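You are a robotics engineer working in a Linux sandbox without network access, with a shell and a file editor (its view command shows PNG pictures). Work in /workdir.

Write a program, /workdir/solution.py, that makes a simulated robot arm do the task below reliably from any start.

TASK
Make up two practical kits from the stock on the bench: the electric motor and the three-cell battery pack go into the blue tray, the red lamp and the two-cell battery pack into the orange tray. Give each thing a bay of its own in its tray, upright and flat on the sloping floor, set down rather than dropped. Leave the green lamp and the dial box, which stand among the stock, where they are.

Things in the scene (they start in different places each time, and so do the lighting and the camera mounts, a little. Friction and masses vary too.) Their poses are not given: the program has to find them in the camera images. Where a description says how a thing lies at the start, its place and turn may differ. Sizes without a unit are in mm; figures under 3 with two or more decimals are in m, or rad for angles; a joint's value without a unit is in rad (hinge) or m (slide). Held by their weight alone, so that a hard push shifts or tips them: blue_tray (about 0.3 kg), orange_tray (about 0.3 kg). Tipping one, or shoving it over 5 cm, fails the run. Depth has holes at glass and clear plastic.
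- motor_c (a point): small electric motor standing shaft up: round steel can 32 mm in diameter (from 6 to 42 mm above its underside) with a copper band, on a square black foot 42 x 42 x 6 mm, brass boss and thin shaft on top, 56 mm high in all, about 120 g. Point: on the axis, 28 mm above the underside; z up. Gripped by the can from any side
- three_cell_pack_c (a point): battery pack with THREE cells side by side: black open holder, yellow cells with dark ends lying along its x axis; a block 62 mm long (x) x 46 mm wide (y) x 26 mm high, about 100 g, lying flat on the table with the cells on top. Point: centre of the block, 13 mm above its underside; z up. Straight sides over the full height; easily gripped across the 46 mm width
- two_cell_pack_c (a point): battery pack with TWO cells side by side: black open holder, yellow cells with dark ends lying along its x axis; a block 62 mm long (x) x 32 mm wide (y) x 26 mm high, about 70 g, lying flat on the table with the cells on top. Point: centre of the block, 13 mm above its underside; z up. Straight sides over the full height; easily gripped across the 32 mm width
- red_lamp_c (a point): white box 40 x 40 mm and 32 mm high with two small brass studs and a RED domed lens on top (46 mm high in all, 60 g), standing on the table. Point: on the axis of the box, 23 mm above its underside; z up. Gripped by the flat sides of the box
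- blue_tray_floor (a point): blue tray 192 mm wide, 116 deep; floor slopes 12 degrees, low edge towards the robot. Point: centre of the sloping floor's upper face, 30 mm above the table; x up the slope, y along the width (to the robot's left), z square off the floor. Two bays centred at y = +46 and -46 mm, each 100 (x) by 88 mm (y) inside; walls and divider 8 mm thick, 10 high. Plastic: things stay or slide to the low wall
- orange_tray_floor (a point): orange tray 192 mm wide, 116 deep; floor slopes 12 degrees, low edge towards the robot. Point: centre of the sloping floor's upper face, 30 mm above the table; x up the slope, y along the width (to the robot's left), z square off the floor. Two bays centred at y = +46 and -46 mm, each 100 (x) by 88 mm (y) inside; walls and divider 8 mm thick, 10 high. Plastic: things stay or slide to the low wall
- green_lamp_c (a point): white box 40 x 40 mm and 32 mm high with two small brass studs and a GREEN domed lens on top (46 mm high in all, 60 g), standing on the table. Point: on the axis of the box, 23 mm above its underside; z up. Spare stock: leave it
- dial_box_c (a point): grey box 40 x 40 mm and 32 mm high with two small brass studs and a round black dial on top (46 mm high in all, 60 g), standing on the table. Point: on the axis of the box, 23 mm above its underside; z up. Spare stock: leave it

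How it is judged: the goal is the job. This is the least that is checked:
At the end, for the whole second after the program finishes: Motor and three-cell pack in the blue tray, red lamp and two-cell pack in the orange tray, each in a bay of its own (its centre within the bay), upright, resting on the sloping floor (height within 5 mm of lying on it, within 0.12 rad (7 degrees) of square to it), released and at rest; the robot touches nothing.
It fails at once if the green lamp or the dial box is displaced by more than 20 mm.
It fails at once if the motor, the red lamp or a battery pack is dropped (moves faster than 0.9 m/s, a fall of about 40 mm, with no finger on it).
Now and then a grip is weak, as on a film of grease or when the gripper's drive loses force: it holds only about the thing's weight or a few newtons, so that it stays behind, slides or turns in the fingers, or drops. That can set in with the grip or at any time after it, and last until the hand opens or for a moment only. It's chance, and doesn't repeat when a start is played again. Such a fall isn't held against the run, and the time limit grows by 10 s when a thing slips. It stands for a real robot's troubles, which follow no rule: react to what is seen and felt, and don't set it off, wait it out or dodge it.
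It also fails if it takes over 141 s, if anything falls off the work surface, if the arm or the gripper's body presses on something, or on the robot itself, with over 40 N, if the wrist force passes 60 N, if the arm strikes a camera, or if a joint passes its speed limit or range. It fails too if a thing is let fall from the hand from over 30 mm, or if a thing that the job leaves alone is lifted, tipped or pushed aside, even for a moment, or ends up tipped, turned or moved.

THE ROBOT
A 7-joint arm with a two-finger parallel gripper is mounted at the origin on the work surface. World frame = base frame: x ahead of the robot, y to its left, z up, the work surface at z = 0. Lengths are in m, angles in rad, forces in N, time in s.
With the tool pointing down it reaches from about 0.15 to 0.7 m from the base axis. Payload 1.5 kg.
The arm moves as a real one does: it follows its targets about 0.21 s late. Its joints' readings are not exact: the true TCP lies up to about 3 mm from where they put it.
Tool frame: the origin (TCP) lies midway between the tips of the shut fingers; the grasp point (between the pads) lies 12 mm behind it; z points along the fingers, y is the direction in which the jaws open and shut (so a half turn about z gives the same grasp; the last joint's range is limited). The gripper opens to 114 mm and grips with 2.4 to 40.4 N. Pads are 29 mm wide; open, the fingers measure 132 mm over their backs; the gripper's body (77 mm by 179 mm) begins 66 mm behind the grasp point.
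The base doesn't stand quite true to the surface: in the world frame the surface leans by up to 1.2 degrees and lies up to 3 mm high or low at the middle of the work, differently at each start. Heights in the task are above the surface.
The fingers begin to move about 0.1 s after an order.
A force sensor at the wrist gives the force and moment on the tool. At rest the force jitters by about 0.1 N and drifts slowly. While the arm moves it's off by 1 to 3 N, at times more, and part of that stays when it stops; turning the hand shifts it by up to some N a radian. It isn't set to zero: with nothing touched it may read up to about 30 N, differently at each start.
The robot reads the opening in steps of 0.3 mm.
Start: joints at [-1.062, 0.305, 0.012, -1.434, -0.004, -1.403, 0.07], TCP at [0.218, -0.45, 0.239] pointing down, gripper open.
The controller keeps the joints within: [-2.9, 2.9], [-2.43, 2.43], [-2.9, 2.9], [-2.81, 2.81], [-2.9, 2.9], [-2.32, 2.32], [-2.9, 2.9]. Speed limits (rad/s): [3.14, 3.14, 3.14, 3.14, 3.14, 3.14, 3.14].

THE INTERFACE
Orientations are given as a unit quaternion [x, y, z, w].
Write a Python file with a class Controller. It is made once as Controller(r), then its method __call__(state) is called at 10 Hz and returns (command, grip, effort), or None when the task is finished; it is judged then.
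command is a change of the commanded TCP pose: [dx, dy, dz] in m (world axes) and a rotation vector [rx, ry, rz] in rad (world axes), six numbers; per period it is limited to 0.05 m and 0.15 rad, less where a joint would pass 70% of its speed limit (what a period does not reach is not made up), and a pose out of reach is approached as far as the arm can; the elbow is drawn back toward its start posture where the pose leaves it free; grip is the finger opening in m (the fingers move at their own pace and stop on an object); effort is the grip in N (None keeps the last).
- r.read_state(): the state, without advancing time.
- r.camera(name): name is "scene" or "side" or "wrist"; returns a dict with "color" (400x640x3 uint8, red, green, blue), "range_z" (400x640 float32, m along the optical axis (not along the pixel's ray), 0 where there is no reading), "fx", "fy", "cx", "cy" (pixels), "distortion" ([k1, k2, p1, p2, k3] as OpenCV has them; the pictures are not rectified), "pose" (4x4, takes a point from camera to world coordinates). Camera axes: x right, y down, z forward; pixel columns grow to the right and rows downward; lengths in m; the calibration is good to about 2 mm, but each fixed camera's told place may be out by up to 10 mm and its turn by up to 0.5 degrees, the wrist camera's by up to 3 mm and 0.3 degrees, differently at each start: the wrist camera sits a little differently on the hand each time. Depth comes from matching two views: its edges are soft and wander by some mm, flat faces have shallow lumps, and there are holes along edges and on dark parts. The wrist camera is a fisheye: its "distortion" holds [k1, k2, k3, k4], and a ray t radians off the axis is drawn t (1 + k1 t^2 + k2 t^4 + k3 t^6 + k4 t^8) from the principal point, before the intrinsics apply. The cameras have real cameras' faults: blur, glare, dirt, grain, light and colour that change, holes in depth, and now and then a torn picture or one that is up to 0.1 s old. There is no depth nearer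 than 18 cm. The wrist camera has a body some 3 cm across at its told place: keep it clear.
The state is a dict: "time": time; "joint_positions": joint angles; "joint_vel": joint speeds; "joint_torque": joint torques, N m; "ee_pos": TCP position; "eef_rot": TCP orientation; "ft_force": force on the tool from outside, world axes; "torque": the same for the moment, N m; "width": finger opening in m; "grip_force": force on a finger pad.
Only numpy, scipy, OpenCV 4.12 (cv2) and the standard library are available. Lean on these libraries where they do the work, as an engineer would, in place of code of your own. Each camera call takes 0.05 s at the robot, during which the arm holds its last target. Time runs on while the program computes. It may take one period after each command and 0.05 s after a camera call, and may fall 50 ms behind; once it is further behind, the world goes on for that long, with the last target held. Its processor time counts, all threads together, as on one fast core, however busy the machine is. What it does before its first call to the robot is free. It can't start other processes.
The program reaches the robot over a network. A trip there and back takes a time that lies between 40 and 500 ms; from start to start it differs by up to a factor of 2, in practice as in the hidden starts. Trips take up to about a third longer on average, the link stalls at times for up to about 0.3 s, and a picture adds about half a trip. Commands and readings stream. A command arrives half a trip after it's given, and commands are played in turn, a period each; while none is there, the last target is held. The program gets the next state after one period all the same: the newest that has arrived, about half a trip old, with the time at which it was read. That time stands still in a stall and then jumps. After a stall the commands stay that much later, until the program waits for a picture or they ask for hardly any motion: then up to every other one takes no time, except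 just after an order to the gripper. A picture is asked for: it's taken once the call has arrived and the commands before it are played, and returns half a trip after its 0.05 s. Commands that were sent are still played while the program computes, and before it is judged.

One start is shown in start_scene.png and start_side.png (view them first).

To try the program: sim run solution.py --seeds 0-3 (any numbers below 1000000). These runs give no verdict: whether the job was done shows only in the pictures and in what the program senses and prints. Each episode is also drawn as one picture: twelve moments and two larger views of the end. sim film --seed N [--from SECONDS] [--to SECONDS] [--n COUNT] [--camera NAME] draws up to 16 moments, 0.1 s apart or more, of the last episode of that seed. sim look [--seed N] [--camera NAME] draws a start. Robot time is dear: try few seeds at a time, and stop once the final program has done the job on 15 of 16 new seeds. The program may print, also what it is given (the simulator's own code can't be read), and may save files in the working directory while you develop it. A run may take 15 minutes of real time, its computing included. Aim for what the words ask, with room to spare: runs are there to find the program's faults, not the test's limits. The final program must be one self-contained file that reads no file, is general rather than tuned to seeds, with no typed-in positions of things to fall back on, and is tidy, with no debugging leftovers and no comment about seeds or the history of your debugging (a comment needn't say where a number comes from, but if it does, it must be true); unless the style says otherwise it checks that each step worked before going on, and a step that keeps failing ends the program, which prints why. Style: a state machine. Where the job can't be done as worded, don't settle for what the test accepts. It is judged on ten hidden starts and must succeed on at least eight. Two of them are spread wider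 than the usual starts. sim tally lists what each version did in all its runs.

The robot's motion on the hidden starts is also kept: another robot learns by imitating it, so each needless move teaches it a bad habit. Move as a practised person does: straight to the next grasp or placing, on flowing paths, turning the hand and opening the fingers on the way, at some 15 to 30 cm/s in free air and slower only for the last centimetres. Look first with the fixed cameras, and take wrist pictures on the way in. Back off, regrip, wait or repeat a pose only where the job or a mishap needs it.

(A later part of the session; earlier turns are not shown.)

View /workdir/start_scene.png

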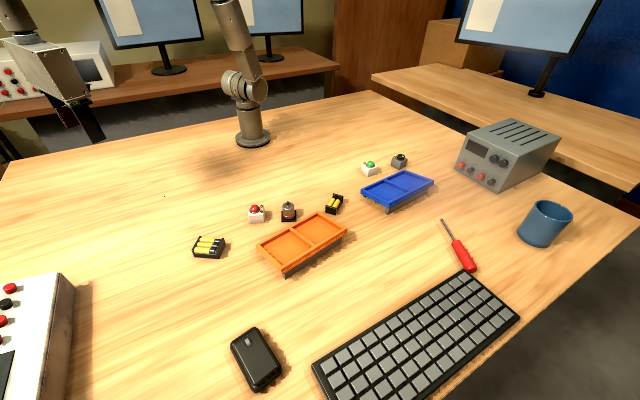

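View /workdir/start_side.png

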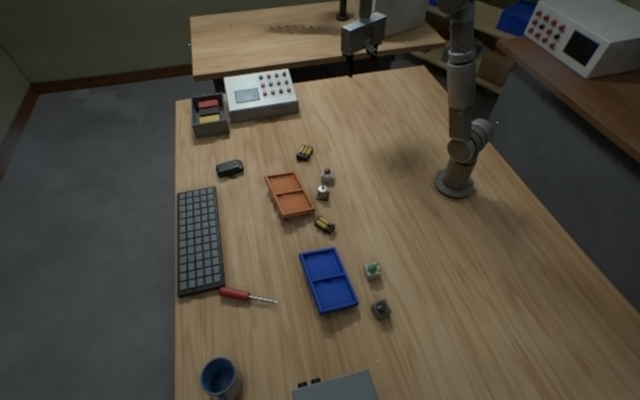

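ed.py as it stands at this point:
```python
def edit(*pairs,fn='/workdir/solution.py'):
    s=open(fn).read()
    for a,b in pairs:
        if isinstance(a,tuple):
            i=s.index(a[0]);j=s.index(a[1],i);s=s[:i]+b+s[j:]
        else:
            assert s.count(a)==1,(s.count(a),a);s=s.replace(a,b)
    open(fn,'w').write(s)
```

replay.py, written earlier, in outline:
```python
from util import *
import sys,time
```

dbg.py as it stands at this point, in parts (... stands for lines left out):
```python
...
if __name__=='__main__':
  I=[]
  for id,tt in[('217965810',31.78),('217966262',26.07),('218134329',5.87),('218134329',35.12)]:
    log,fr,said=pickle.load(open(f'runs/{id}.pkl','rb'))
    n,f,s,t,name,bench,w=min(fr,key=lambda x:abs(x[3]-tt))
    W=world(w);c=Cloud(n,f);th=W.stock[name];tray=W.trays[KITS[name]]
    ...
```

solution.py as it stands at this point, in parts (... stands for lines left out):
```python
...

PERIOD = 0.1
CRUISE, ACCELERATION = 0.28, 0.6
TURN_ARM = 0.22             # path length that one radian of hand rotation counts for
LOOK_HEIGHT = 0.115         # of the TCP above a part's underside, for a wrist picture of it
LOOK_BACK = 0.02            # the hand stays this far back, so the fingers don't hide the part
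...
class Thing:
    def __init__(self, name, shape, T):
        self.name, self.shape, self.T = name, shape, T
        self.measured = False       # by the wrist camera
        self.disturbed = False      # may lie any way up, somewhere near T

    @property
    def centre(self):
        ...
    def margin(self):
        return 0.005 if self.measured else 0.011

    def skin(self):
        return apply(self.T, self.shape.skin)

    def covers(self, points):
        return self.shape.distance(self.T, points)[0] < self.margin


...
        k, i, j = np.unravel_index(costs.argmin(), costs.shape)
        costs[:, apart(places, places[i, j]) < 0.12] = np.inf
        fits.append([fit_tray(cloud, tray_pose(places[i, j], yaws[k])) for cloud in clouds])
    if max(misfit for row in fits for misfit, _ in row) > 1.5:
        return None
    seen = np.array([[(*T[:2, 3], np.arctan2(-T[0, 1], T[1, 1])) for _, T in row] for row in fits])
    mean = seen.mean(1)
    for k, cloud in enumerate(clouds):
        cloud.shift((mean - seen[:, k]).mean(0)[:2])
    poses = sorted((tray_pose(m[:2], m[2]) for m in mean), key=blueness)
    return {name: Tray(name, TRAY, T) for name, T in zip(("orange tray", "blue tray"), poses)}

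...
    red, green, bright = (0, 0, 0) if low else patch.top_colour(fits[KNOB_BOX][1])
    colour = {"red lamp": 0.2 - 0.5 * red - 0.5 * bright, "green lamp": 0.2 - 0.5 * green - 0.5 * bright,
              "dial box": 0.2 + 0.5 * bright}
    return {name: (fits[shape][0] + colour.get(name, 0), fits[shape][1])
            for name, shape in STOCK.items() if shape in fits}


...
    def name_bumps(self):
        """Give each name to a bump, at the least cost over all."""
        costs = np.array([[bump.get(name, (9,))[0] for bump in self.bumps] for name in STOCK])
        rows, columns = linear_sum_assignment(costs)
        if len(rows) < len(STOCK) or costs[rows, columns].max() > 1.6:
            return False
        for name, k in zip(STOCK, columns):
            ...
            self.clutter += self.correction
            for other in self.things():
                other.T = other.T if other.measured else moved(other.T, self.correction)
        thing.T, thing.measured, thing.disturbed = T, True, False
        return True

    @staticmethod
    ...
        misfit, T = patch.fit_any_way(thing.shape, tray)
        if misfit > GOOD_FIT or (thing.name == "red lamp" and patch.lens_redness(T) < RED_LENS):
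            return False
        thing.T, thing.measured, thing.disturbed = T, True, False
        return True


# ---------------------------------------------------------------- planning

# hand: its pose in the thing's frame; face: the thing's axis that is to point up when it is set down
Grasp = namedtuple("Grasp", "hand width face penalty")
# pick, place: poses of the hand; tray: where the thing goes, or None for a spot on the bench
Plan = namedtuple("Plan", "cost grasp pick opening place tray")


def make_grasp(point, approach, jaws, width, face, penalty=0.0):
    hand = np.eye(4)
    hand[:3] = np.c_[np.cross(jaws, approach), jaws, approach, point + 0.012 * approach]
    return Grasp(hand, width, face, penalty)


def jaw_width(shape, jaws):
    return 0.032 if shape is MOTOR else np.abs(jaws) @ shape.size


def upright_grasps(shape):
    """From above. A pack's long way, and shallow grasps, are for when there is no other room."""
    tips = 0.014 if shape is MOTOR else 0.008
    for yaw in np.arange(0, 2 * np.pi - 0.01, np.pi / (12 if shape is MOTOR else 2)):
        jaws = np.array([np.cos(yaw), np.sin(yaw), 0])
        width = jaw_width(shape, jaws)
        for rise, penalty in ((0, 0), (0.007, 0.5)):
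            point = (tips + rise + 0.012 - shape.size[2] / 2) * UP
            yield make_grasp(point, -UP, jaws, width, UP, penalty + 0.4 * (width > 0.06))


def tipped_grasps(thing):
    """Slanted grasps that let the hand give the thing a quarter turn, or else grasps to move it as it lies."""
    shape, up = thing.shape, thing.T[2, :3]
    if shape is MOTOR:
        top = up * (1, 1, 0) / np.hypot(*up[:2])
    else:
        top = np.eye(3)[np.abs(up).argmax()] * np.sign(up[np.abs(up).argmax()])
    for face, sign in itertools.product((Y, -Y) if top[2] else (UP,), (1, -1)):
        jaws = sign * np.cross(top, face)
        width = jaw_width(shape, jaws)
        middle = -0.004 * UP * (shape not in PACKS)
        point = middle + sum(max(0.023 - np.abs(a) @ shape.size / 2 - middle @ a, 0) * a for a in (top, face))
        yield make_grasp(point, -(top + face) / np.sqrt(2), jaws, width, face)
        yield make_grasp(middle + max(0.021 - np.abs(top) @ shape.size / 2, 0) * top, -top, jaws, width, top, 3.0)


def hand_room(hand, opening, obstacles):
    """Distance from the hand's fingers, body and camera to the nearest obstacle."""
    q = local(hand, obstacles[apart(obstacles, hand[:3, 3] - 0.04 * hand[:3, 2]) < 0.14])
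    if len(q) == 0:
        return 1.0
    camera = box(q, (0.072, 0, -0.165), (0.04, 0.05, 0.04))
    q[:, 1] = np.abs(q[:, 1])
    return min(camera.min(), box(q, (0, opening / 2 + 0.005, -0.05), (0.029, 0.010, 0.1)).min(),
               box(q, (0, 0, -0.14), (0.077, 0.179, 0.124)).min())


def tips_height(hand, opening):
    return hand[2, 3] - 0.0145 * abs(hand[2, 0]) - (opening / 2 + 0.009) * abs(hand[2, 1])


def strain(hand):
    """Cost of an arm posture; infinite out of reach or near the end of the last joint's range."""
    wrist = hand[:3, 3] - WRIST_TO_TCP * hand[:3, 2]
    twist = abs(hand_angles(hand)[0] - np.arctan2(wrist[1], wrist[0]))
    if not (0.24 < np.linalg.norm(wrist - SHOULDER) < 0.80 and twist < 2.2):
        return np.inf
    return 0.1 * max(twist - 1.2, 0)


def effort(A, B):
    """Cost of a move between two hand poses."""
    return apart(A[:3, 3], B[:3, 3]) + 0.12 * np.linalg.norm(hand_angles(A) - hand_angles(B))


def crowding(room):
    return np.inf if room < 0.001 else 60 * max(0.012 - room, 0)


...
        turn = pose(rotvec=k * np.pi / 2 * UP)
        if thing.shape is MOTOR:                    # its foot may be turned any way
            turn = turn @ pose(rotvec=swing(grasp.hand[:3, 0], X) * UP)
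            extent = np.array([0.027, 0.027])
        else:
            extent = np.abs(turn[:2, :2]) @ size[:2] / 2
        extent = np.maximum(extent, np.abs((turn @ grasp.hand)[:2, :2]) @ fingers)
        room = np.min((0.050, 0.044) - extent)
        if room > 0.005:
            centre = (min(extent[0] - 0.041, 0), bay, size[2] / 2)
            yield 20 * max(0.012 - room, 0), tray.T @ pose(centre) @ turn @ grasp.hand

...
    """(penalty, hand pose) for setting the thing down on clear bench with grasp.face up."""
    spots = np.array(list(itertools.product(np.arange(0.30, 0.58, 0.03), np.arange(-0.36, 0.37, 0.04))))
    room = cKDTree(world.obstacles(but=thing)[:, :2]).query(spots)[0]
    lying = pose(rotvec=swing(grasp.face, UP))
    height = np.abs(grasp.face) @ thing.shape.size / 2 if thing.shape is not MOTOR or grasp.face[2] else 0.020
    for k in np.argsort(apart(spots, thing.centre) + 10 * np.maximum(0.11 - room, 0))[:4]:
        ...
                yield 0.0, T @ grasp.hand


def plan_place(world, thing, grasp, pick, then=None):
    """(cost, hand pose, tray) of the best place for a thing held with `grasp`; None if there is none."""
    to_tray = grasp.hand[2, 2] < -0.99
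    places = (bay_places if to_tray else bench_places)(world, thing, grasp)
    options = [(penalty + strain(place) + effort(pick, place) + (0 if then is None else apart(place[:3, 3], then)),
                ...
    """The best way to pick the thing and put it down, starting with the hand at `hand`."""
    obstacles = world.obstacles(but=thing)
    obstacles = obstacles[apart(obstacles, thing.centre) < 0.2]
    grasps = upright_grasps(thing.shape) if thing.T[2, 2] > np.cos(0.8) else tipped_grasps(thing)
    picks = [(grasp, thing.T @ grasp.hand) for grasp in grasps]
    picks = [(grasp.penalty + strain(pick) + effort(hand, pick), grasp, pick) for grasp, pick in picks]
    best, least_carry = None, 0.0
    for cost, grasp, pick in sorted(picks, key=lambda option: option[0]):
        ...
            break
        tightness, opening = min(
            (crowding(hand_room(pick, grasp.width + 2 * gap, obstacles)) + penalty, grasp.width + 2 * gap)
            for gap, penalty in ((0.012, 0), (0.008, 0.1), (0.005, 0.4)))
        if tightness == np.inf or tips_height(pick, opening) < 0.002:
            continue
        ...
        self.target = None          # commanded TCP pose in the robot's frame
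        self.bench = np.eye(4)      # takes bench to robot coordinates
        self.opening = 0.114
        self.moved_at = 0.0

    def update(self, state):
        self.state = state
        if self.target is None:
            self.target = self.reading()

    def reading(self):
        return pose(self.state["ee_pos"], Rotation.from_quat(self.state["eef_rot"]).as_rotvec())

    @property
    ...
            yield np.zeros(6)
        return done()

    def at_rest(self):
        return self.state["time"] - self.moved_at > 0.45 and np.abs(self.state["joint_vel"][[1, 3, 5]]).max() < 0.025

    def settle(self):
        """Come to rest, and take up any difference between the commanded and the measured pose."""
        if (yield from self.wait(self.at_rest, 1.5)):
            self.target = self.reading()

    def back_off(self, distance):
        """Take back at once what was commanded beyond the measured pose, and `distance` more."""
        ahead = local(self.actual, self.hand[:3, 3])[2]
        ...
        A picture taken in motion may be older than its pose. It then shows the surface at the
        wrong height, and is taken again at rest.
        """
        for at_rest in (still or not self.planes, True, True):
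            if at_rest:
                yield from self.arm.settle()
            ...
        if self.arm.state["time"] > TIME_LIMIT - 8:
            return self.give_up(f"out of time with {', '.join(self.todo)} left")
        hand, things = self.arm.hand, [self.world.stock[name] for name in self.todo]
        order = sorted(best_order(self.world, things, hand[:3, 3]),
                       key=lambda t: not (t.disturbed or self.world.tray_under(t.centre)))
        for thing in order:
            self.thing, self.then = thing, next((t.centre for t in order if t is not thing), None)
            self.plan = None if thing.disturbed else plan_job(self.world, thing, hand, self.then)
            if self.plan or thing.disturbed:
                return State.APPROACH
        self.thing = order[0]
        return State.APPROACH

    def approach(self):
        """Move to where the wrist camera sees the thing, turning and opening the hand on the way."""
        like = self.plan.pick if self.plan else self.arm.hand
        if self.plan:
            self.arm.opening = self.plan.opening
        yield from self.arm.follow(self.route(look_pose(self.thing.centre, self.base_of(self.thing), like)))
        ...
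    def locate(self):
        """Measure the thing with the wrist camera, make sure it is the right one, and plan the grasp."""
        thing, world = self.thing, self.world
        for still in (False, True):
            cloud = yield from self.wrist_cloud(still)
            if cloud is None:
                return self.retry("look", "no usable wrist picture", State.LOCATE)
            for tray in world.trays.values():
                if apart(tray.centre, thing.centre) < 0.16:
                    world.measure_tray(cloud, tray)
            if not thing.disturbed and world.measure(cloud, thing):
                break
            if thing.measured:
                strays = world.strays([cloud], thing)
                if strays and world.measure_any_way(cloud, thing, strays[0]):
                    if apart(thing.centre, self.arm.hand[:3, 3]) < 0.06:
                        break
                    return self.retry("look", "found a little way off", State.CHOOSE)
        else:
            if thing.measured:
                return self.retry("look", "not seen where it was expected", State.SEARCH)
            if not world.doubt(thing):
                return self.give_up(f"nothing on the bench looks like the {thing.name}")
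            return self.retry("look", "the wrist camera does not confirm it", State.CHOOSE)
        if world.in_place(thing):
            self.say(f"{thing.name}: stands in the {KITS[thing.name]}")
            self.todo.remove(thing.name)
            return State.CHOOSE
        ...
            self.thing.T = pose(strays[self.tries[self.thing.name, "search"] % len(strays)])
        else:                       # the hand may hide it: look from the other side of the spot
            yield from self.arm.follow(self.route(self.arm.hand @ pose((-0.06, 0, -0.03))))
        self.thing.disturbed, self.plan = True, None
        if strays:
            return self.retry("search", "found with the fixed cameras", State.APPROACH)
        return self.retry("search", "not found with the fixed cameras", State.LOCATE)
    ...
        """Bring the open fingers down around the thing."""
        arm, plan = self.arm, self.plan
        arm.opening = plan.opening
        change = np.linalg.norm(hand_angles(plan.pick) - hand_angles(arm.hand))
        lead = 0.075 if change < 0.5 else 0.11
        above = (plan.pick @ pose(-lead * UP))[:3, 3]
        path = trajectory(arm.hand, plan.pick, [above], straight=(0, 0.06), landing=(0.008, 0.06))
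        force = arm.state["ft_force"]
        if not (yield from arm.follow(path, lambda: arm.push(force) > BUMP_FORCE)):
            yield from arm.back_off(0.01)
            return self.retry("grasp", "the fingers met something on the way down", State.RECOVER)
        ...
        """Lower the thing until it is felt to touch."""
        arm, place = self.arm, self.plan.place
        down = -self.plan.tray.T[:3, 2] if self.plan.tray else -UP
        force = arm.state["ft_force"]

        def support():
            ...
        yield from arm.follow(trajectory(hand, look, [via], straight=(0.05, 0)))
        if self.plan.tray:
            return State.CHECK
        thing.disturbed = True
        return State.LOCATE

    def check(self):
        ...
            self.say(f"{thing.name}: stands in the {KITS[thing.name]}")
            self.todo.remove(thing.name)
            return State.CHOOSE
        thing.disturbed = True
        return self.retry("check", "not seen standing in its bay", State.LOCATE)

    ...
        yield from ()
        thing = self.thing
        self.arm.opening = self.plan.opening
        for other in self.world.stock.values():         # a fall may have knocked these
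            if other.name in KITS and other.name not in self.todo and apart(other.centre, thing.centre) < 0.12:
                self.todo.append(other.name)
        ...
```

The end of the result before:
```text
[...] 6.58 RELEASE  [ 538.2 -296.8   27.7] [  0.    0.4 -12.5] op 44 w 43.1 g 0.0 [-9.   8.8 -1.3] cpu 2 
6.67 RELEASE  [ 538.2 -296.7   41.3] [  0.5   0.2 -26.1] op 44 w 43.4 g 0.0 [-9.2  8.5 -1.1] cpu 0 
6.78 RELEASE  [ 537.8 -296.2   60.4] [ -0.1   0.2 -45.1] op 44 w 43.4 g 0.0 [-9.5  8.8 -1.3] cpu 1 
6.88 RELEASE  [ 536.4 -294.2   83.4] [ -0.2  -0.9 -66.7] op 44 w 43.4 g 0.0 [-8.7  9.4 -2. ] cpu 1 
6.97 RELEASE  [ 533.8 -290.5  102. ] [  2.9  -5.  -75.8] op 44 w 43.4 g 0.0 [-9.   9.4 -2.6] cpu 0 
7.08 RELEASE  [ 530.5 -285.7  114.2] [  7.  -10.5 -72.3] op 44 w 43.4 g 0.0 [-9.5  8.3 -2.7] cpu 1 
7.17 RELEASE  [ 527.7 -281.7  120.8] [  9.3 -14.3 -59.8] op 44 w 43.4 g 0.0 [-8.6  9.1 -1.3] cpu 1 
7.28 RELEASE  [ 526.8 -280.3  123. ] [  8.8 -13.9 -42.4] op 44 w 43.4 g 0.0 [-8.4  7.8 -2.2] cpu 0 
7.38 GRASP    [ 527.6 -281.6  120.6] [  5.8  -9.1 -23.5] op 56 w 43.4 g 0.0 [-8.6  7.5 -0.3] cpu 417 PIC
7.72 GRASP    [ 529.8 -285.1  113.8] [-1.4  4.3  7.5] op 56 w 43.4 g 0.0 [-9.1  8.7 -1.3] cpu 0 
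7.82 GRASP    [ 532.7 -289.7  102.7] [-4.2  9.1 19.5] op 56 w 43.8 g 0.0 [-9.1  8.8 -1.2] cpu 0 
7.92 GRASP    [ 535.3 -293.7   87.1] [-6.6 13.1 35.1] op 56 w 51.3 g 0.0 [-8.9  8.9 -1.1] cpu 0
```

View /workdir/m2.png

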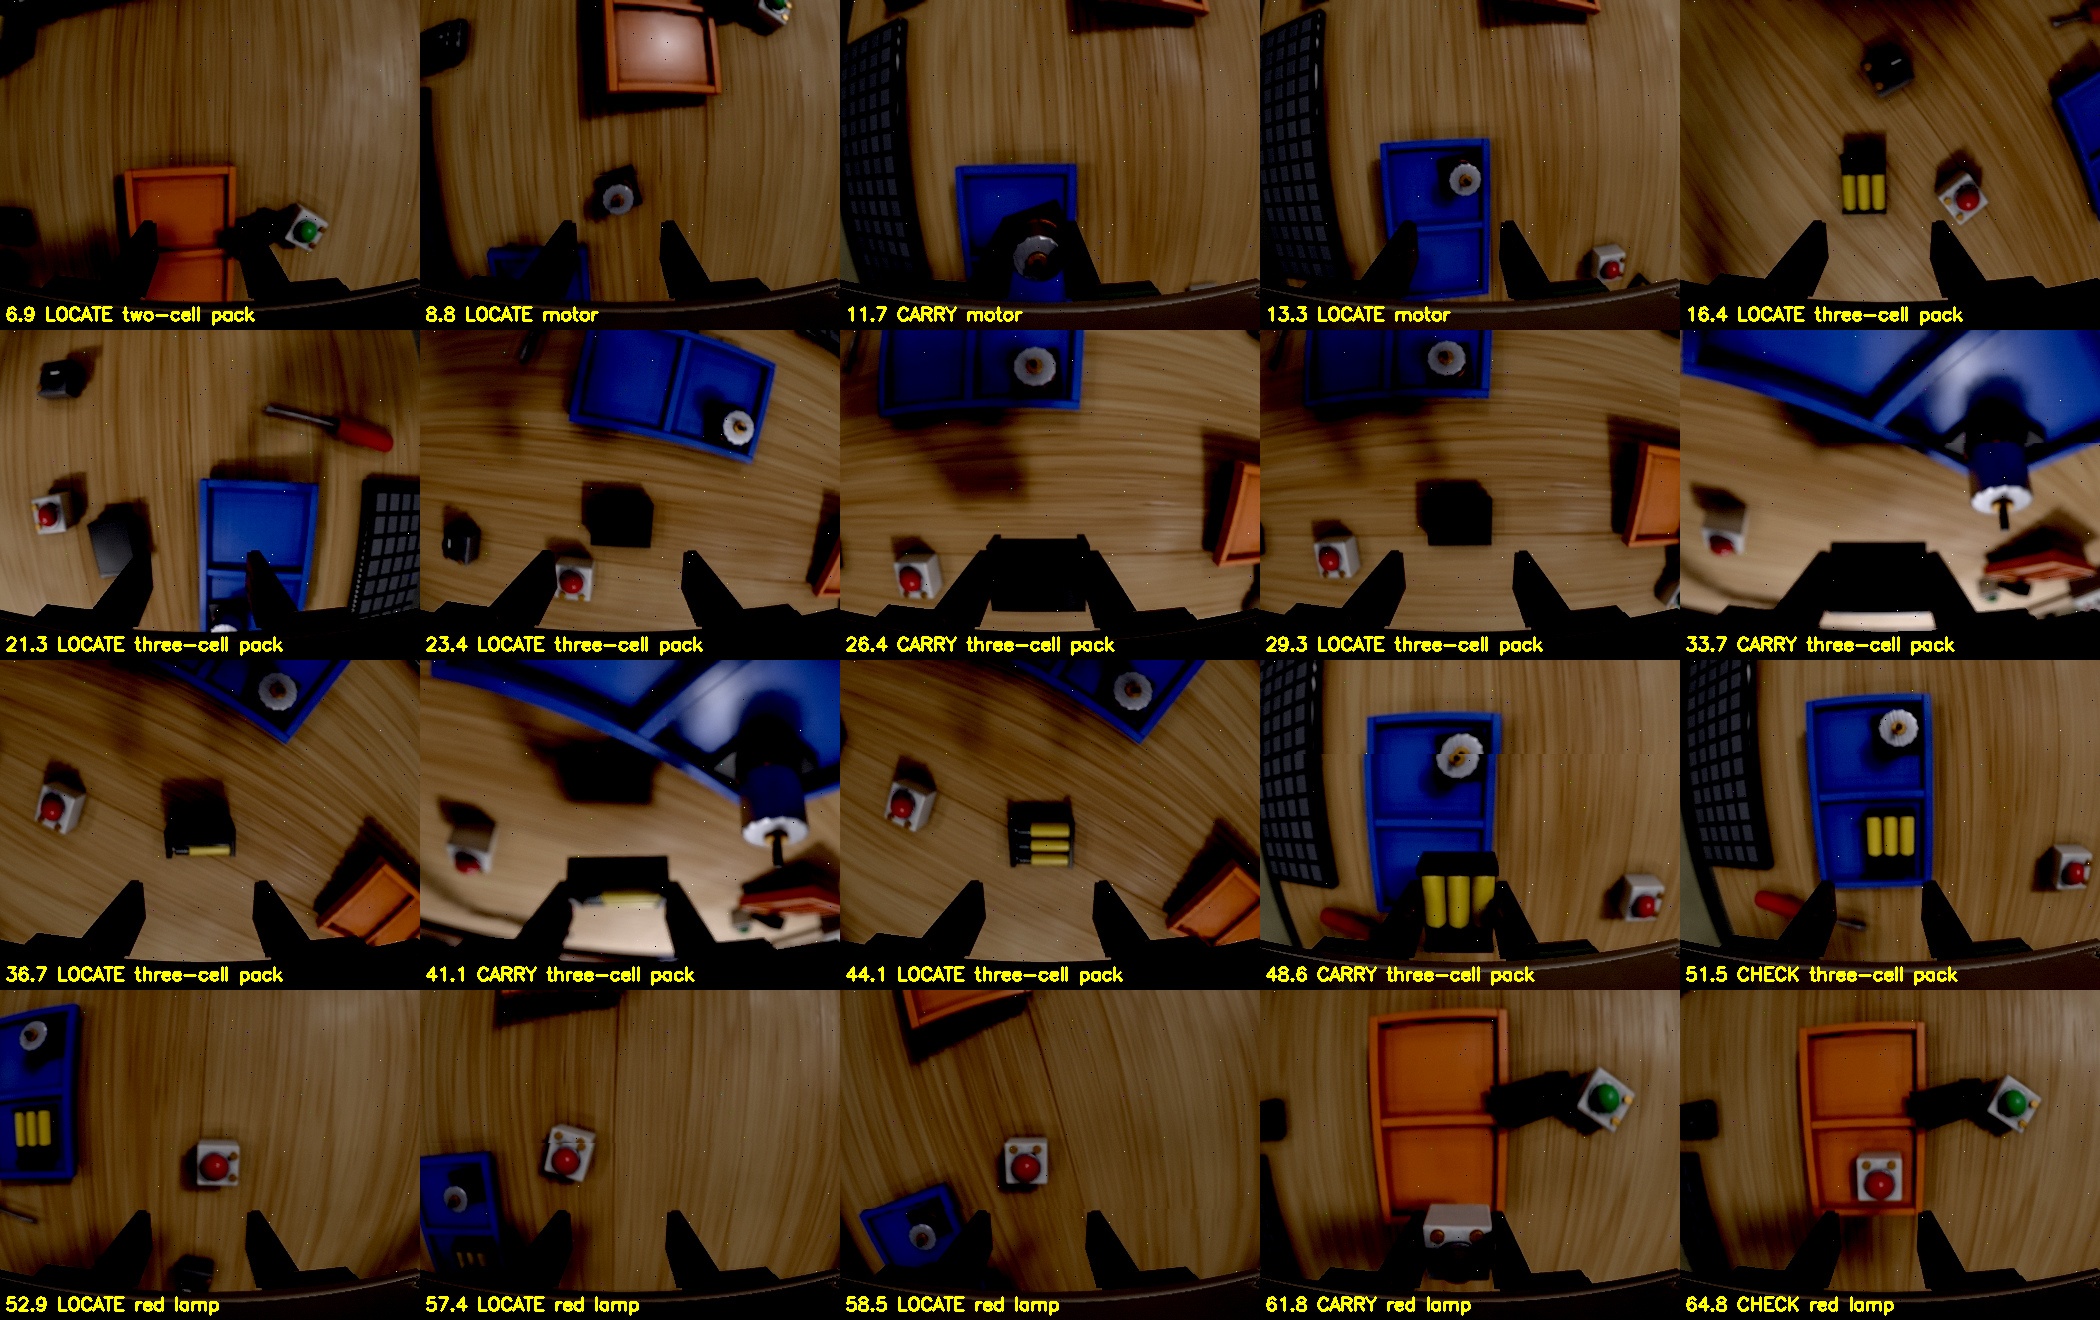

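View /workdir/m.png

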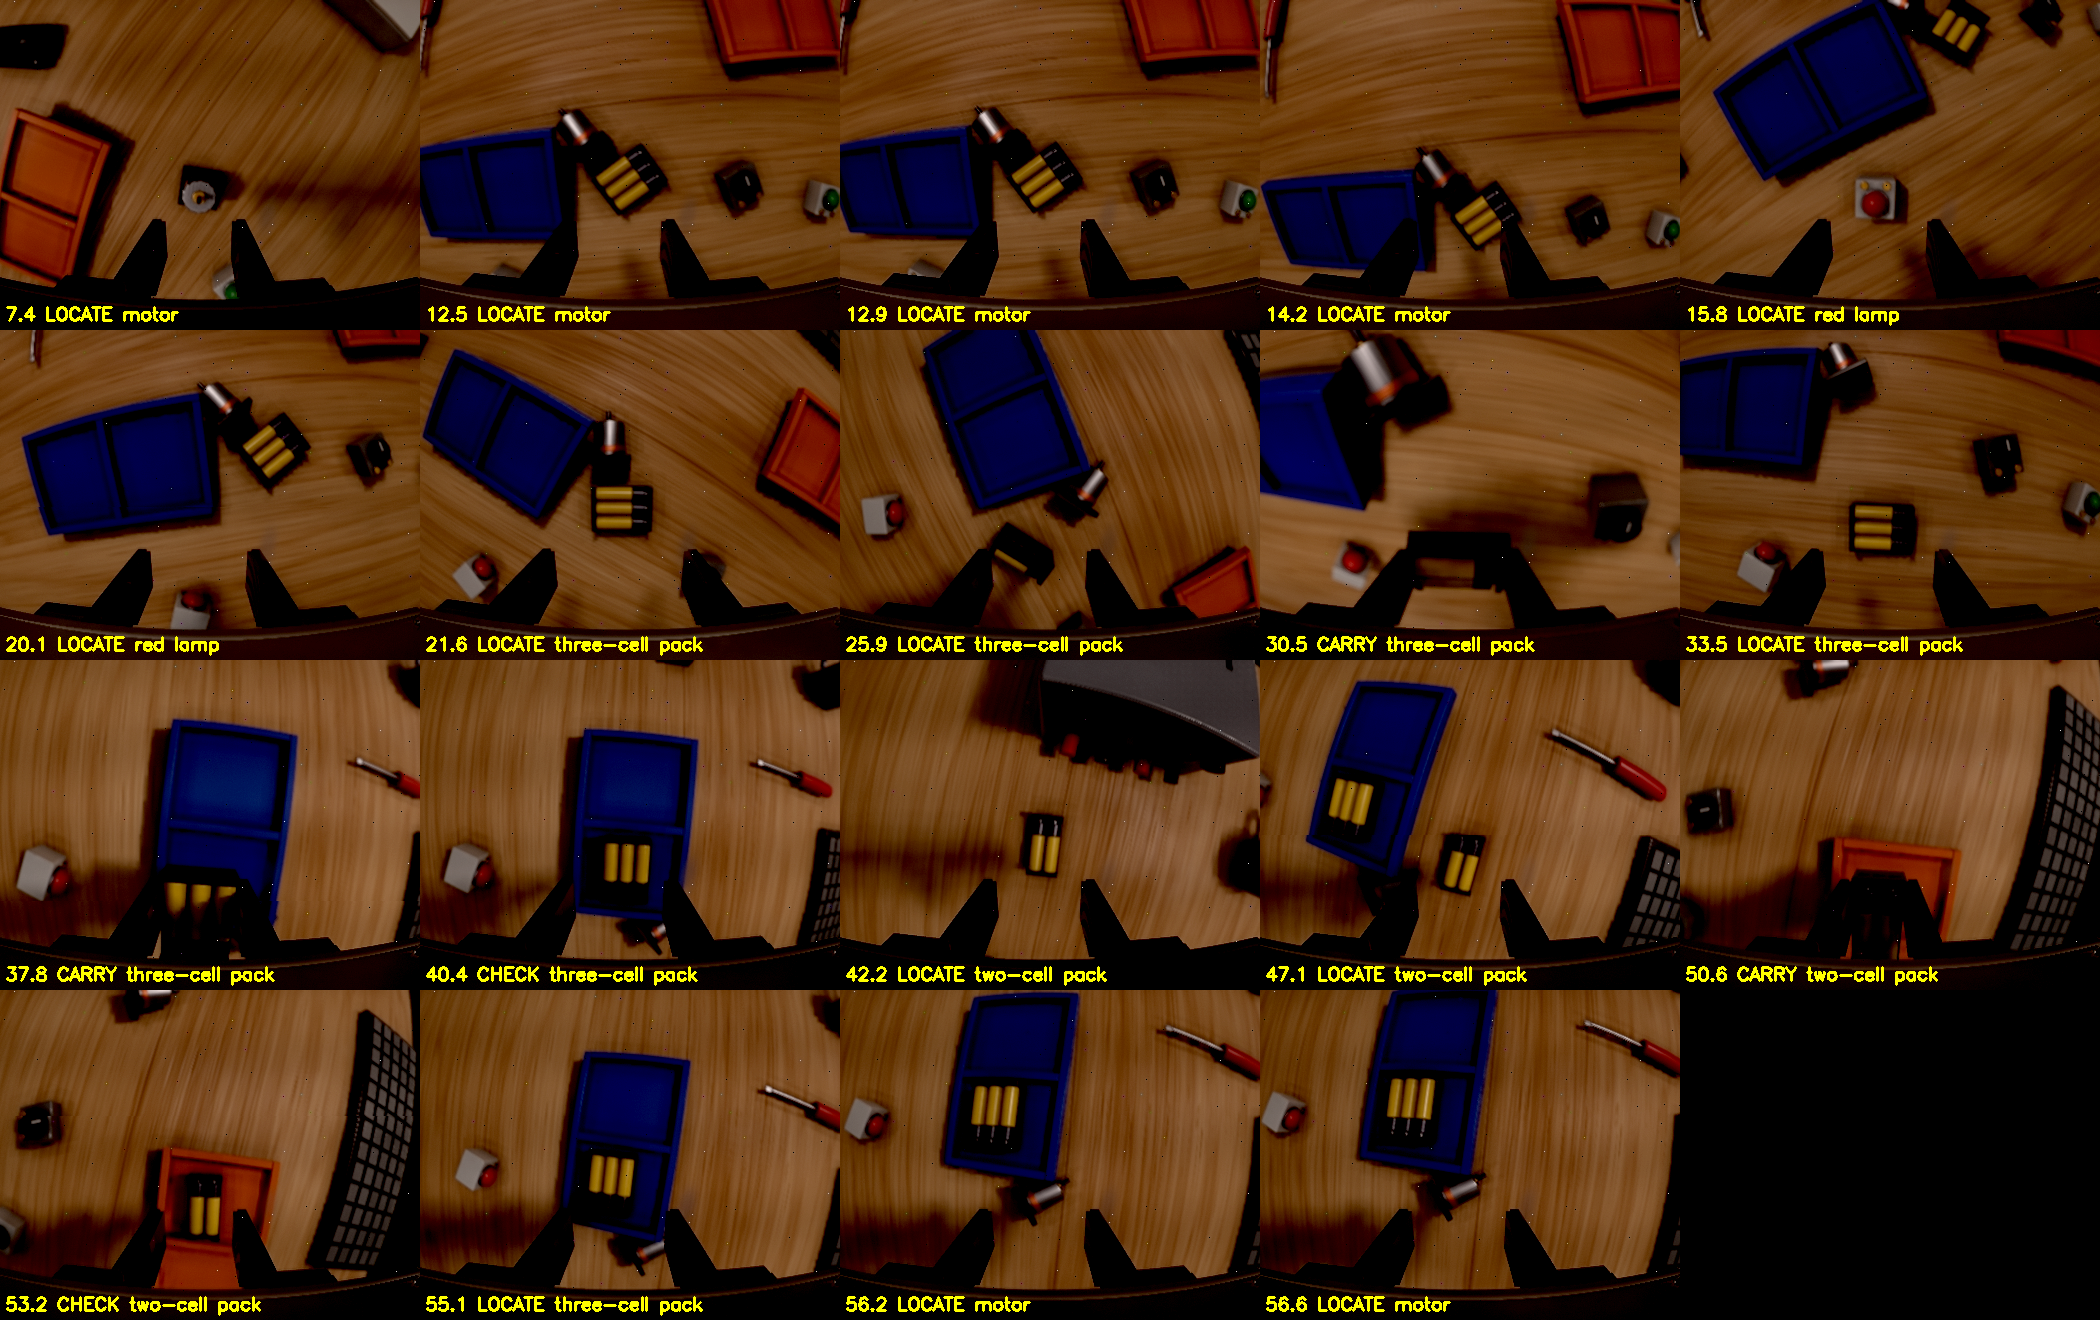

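```bash
cd /workdir; python3 - <<'E'
from ed import edit
edit(
("        self.disturbed = False      # may lie any way up, somewhere near T\n",
 "        self.disturbed = False      # after a mishap: it may lie any way up\n        self.lost = False           # T is only a guess at where it is\n"),
('''    def skin(self):
        return apply(self.T, self.shape.skin)
''','''    def skin(self):
        """Surface points; the spare stock, which must not be touched, is made a little larger."""
        spare = self.name in STOCK and self.name not in KITS
        return apply(self.T, self.shape.skin * (1.15 if spare else 1))
'''),
("        thing.T, thing.measured, thing.disturbed = T, True, False\n        return True\n\n    @staticmethod","        thing.T, thing.measured = T, True\n        return True\n\n    @staticmethod"),
("        thing.T, thing.measured, thing.disturbed = T, True, False\n","        thing.T, thing.lost = T, False\n"),
(("    if max(misfit for row in fits","    poses = sorted("),'''    seen = np.ma.array([[(*T[:2, 3], np.arctan2(-T[0, 1], T[1, 1])) for _, T in row] for row in fits],
                       mask=[[[misfit > 1.2] * 3 for misfit, _ in row] for row in fits])
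    mean = seen.mean(1)
    if np.ma.is_masked(mean):
        return None
    for k, cloud in enumerate(clouds):
        cloud.shift((mean - seen[:, k]).mean(0).filled(0)[:2])
'''),
("for m in mean), key","for m in mean.data), key"),
('''    return {name: (fits[shape][0] + colour.get(name, 0), fits[shape][1])
''','''    return {name: (fits[shape][0] + colour.get(name, patch.miscolour(shape, fits[shape][1])), fits[shape][1])
'''),
('''        rows, columns = linear_sum_assignment(costs)
''','''        for row, thing in enumerate(self.stock.values()):
            if thing.measured:
                costs[row] = [0 if bump is thing.bump else 99 for bump in self.bumps]
        rows, columns = linear_sum_assignment(costs)
'''),
("        self.measured = False       # by the wrist camera\n","        self.bump = None            # what the fixed cameras made of it\n        self.measured = False       # by the wrist camera\n"),
(("# hand: its pose in the thing's frame","def hand_room("),'''# hand: its pose in the thing's frame
# face: the thing's axis that is to point up when it is set down on the bench; None if it goes to its tray
Grasp = namedtuple("Grasp", "hand width face penalty")
# pick, place: poses of the hand; tray: where the thing goes, or None for a spot on the bench
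Plan = namedtuple("Plan", "cost grasp pick opening place tray")
LAST_RESORT = 3.0           # penalty of a grasp that only moves a thing to where there is more room


def make_grasp(point, approach, jaws, width, face=None, penalty=0.0):
    hand = np.eye(4)
    hand[:3] = np.c_[np.cross(jaws, approach), jaws, approach, point + 0.012 * approach]
    return Grasp(hand, width, face, penalty)


def extent(shape, axis):
    """Size of the body that the fingers can hold: a motor's can, a lamp's box, a whole pack."""
    if shape is MOTOR:
        return 0.036 if axis[2] else 0.032
    return np.abs(axis) @ (shape.size if shape in PACKS else (0.04, 0.04, 0.032))


def body_centre(shape):
    return {MOTOR: -0.004, KNOB_BOX: -0.007}.get(shape, 0.0) * UP


def upper_axis(thing):
    """The thing's own axis that points most nearly up."""
    up = thing.T[2, :3]
    if thing.shape is MOTOR:
        return UP * np.sign(up[2]) if abs(up[2]) > 0.7 else up * (1, 1, 0) / np.hypot(*up[:2])
    k = np.abs(up).argmax()
    return np.eye(3)[k] * np.sign(up[k])


def upright_grasps(shape):
    """From above. A pack's long way, and shallow grasps, are for when there is no other room."""
    tips = 0.014 if shape is MOTOR else 0.008
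    for yaw in np.arange(0, 2 * np.pi - 0.01, np.pi / (12 if shape is MOTOR else 2)):
        jaws = np.array([np.cos(yaw), np.sin(yaw), 0])
        width = extent(shape, jaws)
        for rise, penalty in ((0, 0), (0.007, 0.5)):
            point = (tips + rise + 0.012 - shape.size[2] / 2) * UP
            yield make_grasp(point, -UP, jaws, width, penalty=penalty + 0.4 * (width > 0.06))


def righting_grasps(shape, top):
    """Slanted grasps with which the hand can give a tipped thing a quarter turn."""
    for face, sign in itertools.product((Y, -Y) if top[2] else (UP,), (1, -1)):
        jaws = sign * np.cross(top, face)
        point = body_centre(shape) + sum(max(0.023 - extent(shape, a) / 2, 0) * a for a in (top, face))
        yield make_grasp(point, -(top + face) / np.sqrt(2), jaws, extent(shape, jaws), face)


def clearing_grasps(shape, top):
    """Any grasp, also slanted or by one end, that will move a thing as it lies."""
    side = X if top[2] else np.cross(top, UP)
    for jaws in (side, -side, np.cross(top, side), -np.cross(top, side)):
        if jaws[2] and shape not in PACKS:
            continue
        along = np.cross(jaws, top)
        end = extent(shape, along) / 2 + 0.002
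        holds = [(shift * along, extent(shape, jaws)) for shift in (0, -end / 2, end / 2, -end, end)]
        if shape is MOTOR and not top[2]:           # only the foot keeps the fingers off the far end of the can
            holds = [hold for hold in holds if hold[0][2] >= 0] + [(-0.022 * UP, 0.042), (-0.03 * UP, 0.042)]
        for (shift, width), slant in itertools.product(holds, (0, -0.5, 0.5)):
            rise = max(0.021 + 0.008 * abs(slant) - extent(shape, top) / 2, 0)
            yield make_grasp(body_centre(shape) + shift + rise * top, np.sin(slant) * along - np.cos(slant) * top,
                             jaws, width, top, LAST_RESORT + 30 * np.linalg.norm(shift) + 0.5 * abs(slant))


'''),
("    return np.inf if room < 0.001 else","    return np.inf if room < 0.0005 else"),
('''            extent = np.array([0.027, 0.027])
        else:
            extent = np.abs(turn[:2, :2]) @ size[:2] / 2
        extent = np.maximum(extent, np.abs((turn @ grasp.hand)[:2, :2]) @ fingers)
        room = np.min((0.050, 0.044) - extent)
        if room > 0.005:
            centre = (min(extent[0] - 0.041, 0), bay, size[2] / 2)''','''            span = np.array([0.027, 0.027])
        else:
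            span = np.abs(turn[:2, :2]) @ size[:2] / 2
        span = np.maximum(span, np.abs((turn @ grasp.hand)[:2, :2]) @ fingers)
        room = np.min((0.050, 0.044) - span)
        if room > 0.005:
            centre = (min(span[0] - 0.041, 0), bay, size[2] / 2)'''),
(("    lying = pose(rotvec=swing(grasp.face","def plan_place("),'''    shape, face = thing.shape, grasp.face
    height = 0.020 if shape is MOTOR and not face[2] else np.abs(face) @ shape.size / 2
    next_grasps = list(righting_grasps(shape, face)) if face[2] < 0.5 else []
    for k in np.argsort(apart(spots, thing.centre) + 10 * np.maximum(0.11 - room, 0))[:3]:
        for yaw in np.arange(0, 2 * np.pi, np.pi / 6):
            T = pose((*spots[k], height), yaw * UP) @ pose(rotvec=swing(face, UP))
            yield min((strain(T @ g.hand) for g in next_grasps), default=0.0), T @ grasp.hand


'''),
("to_tray = grasp.hand[2, 2] < -0.99","to_tray = grasp.face is None"),
("    grasps = upright_grasps(thing.shape) if thing.T[2, 2] > np.cos(0.8) else tipped_grasps(thing)\n    picks = [(grasp, thing.T @ grasp.hand) for grasp in grasps]\n",
'''    top = upper_axis(thing)
    direct = upright_grasps(thing.shape) if top[2] > 0 else righting_grasps(thing.shape, top)
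    return (best_plan(world, thing, direct, hand, then, obstacles)
            or best_plan(world, thing, clearing_grasps(thing.shape, top), hand, then, obstacles))


def best_plan(world, thing, grasps, hand, then, obstacles):
    picks = [(grasp, thing.T @ grasp.hand) for grasp in grasps]
'''),
("(0.005, 0.4)))","(0.005, 0.4), (0.003, 1.0)))"),
("    return 0.1 * max(twist - 1.2, 0)\n","    outward = hand[:2, 2] @ wrist[:2] / np.hypot(*wrist[:2])       # straightens the wrist\n    return 0.1 * max(twist - 1.2, 0) + max(outward - 0.3, 0)\n"),
("TURN_ARM = 0.22             # path length that one radian of hand rotation counts for","TURN_ARM = np.array([0.22, 0.4, 0.4])       # path length that a radian of yaw, or of lean, counts for"),
("        self.moved_at = 0.0\n","        self.moved_at = 0.0\n        self.strayed = False        # a joint ran so fast that commands may have been cut short\n"),
("            self.target = self.reading()\n\n    def reading","            self.target = self.reading()\n        self.strayed |= np.abs(state[\"joint_vel\"]).max() > 1.9\n\n    def reading"),
(("    def at_rest(self):","    def settle("),'''    def at_rest(self):
        arrived = np.linalg.norm(self.state["ee_pos"] - self.target[:3, 3]) < 0.008
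        still = np.abs(self.state["joint_vel"][[1, 3, 5]]).max() < 0.025
        return still and self.state["time"] - self.moved_at > (0.45 if arrived else 1.0)

'''),
("self.at_rest, 1.5)):\n            self.target = self.reading()","self.at_rest, 2.0)):\n            self.target, self.strayed = self.reading(), False"),
("(still or not self.planes, True, True)","(still or self.arm.strayed or not self.planes, True, True)"),
(("        order = sorted(best_order(","    def approach("),'''        order = sorted(best_order(self.world, things, hand[:3, 3]),
                       key=lambda t: not (t.disturbed or self.world.tray_under(t.centre)))
        options = []
        for thing in order:
            then = next((t.centre for t in order if t is not thing), None)
            plan = None if thing.lost else plan_job(self.world, thing, hand, then)
            easy = thing.lost or self.world.in_place(thing) or (plan and plan.grasp.penalty < LAST_RESORT)
            options.append((0 if easy else plan.cost if plan else np.inf, thing, plan, then))
            if easy:
                break
        _, self.thing, self.plan, self.then = min(options, key=lambda option: option[0])
        return State.APPROACH

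'''),
(("        for still in (False, True):","        if world.in_place(thing):\n            self.say"),'''        for still in (False, True):
            cloud = yield from self.wrist_cloud(still)
            if cloud is None:
                return self.retry("look", "no usable wrist picture", State.LOCATE)
            for tray in world.trays.values():
                if apart(tray.centre, thing.centre) < 0.16:
                    world.measure_tray(cloud, tray)
            if not thing.disturbed and world.measure(cloud, thing):
                break
            if thing.disturbed and any(world.measure_any_way(cloud, thing, middle)
                                       for middle in world.strays([cloud], thing)):
                if (np.abs(local(self.arm.hand, thing.centre)[:2] - (0.035, 0)) > (0.035, 0.05)).any():
                    return self.retry("look", "found a little way off", State.CHOOSE)
                break
            thing.disturbed |= still and (thing.measured or self.near_mishap(thing))
        else:
            if thing.disturbed:
                return self.retry("look", "not seen where it was expected", State.SEARCH)
            if not world.doubt(thing):
                return self.give_up(f"nothing on the bench looks like the {thing.name}")
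            return self.retry("look", "the wrist camera does not confirm it", State.CHOOSE)
'''),
("            thing.disturbed |= still and (thing.measured or self.near_mishap(thing))\n","            thing.disturbed |= thing.measured\n"),
("        self.thing.disturbed, self.plan = True, None\n","        self.thing.lost, self.plan = True, None\n"),
(("        change = np.linalg.norm(hand_angles(plan.pick)","        force = arm.state[\"ft_force\"]\n        if not (yield from arm.follow(path, lambda: arm.push"),'''        above = plan.pick @ pose(-0.075 * UP)
        if np.linalg.norm(hand_angles(plan.pick) - hand_angles(arm.hand)) > 0.5:    # no room to turn lower down
            yield from arm.follow(self.route(plan.pick @ pose(-0.1 * UP)))
            if arm.strayed:
                yield from arm.settle()
        path = trajectory(arm.hand, plan.pick, [above[:3, 3]], straight=(0, 0.06), landing=(0.008, 0.06))
'''),
("        thing.disturbed = True\n        return self.retry(\"check\"","        thing.disturbed = True\n        return self.retry(\"check\""),
(("        for other in self.world.stock.values():         # a fall","        return State.APPROACH\n"),'''        for name in KITS:
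            other = self.world.stock[name]
            if apart(other.centre, thing.centre) < 0.12:        # it may have been knocked
                other.disturbed = True
                if name not in self.todo:
                    self.todo.append(name)
        thing.T, thing.lost, self.plan = pose((*thing.centre[:2], 0.02)), True, None
'''),
("thing.T, thing.lost = T, False","thing.T, thing.measured, thing.lost = T, True, False"),
)
E
cat > t5.py <<'E'
from replay import *
for id,tt in[('218465874',65.9),('218466224',56.6),('218466224',14.2)]:
    log,fr,said=pickle.load(open(f'runs/{id}.pkl','rb'))
    k=min(range(len(fr)),key=lambda k:abs(fr[k][3]-tt));n,f,s,t,name,bench,w=fr[k]
    W=world(w);c=Cloud(n,f);th=W.stock[name]
    for tr in W.trays.values(): W.measure_tray(c,tr)
    t0=time.process_time();ok=W.measure_any_way(c,th,W.strays([c],th)[0]);t1=time.process_time();p=plan_job(W,th,hand_pose((*th.centre[:2],.12),0))
    print(name,ok,th.T[2,:3],th.centre,p and (p.cost,p.grasp.width,p.opening,p.grasp.penalty,p.pick[:3,2]),t1-t0,time.process_time()-t1)
# colour margins upright vs flipped
for fn in sorted(glob.glob('runs/*'))[:11]:
    log,fr,said=pickle.load(open(fn,'rb'));o=[]
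    for n,f,s,t,name,bench,w in fr:
        if n=='wrist' and 'pack' in name and s!='CARRY':
            W=world(w);c=Cloud(n,f);th=W.stock[name];W.measure_tray(c,W.trays[KITS[name]]);p,tr=W.patch(c,th,th.centre);m,T=p.fit_upright(th.shape,tr);F=T@pose(rotvec=np.pi*X)
            o.append('%.2f+%.2f/%.2f+%.2f'%(m,p.miscolour(th.shape,T),p.misfit(th.shape,F),p.miscolour(th.shape,F)))
    print(o)
for i in range(16):
    d=load(i);w=World();w.survey([Cloud(n,f) for n,f in d['frames'][:2]])
    C=np.array([[b.get(n,(9,))[0] for b in w.bumps] for n in STOCK]);r,c=linear_sum_assignment(C);o=[]
    for a,b in zip(r,c):
        D=C.copy();D[a,b]=9;o.append(D[linear_sum_assignment(D)].sum()-C[r,c].sum())
    print(i,'margins',np.round(o,2),'max',C[r,c].max().round(2))
E
export OMP_NUM_THREADS=1 OPENBLAS_NUM_THREADS=1; python3 t5.py
```

```text
two-cell pack True [-0.5363 -0.1417 -0.832 ] [ 0.4604 -0.2682  0.0292] (np.float64(3.468846190430873), np.float64(0.032), np.float64(0.056), np.float64(3.0), array([ 0.5545,  0.0158, -0.832 ])) 0.5496729140000003 0.13455509099999974
motor True [ 0.7833  0.6    -0.1626] [0.5577 0.0731 0.0173] None 0.3506321159999999 0.07316057400000009
motor True [0.7965 0.573  0.1928] [0.5459 0.0613 0.0193] None 0.3433496439999999 0.07477556100000005
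['0.22+0.00/1.03+0.76', '0.18+0.00/0.97+0.89', '0.16+0.00/0.88+0.86', '0.17+0.00/0.89+0.89']
[]
['0.19+0.00/0.96+0.86', '0.17+0.32/0.87+0.07', '0.20+0.00/1.01+0.92', '0.18+0.00/0.98+0.72']
['0.20+0.00/0.91+0.79', '0.17+0.00/0.93+0.66', '0.16+0.00/0.86+0.97', '0.15+0.00/0.82+1.00']
['0.19+0.00/1.05+0.75', '0.18+0.00/1.01+0.86', '0.16+0.00/0.91+0.84', '0.16+0.00/0.88+0.92']
['0.20+0.00/1.00+0.72', '0.13+0.00/0.85+0.63', '0.16+0.00/0.98+0.72', '0.16+0.00/0.89+0.80']
['0.20+0.00/0.91+0.89', '0.19+0.00/0.92+0.78', '0.18+0.00/0.91+0.83', '0.16+0.00/0.81+0.78']
['0.20+0.00/1.03+0.90', '0.19+0.00/1.02+0.85', '0.19+0.00/0.94+0.93', '0.19+0.00/0.91+0.78']
['0.23+0.00/0.92+0.87', '0.19+0.00/0.91+0.92', '0.20+0.00/0.94+0.85', '0.20+0.00/0.88+0.90']
['0.17+0.00/0.95+0.77', '0.16+0.19/0.89+0.28', '0.17+0.00/0.95+0.77', '0.17+0.00/0.94+0.93']
['0.20+0.00/0.96+0.97', '0.19+0.00/1.01+0.92', '0.15+0.00/0.84+0.61', '0.18+0.00/1.07+0.95', '0.17+0.00/0.91+0.82']
0 margins [0.98 0.34 0.34 0.67 0.67 0.83] max 0.51
1 margins [1.04 0.72 0.72 0.53 0.53 0.63] max 0.45
2 margins [1.18 0.51 0.51 0.64 0.64 0.68] max 0.41
3 margins [0.81 0.28 0.28 0.61 0.61 0.65] max 0.42
4 margins [1.09 0.43 0.43 0.63 0.63 0.69] max 0.5
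5 margins [1.11 0.09 0.09 0.44 0.44 0.71] max 0.61
6 margins [1.16 0.39 0.39 0.54 0.54 0.71] max 0.41
7 margins [1.17 0.39 0.39 0.69 0.69 0.8 ] max 0.45
8 margins [0.87 0.46 0.46 0.44 0.44 0.78] max 0.64
9 margins [0.73 0.37 0.37 0.69 0.69 0.73] max 0.42
10 margins [1.3  0.42 0.42 0.65 0.65 0.66] max 0.43
11 margins [1.16 0.48 0.48 0.62 0.62 0.72] max 0.49
12 margins [1.19 0.63 0.63 0.69 0.69 0.98] max 0.44
13 margins [0.99 0.45 0.45 0.49 0.6  0.49] max 0.53
14 margins [0.57 0.55 0.55 0.61 0.61 0.57] max 0.63
15 margins [0.78 0.42 0.42 0.7  0.7  0.62] max 0.41
```

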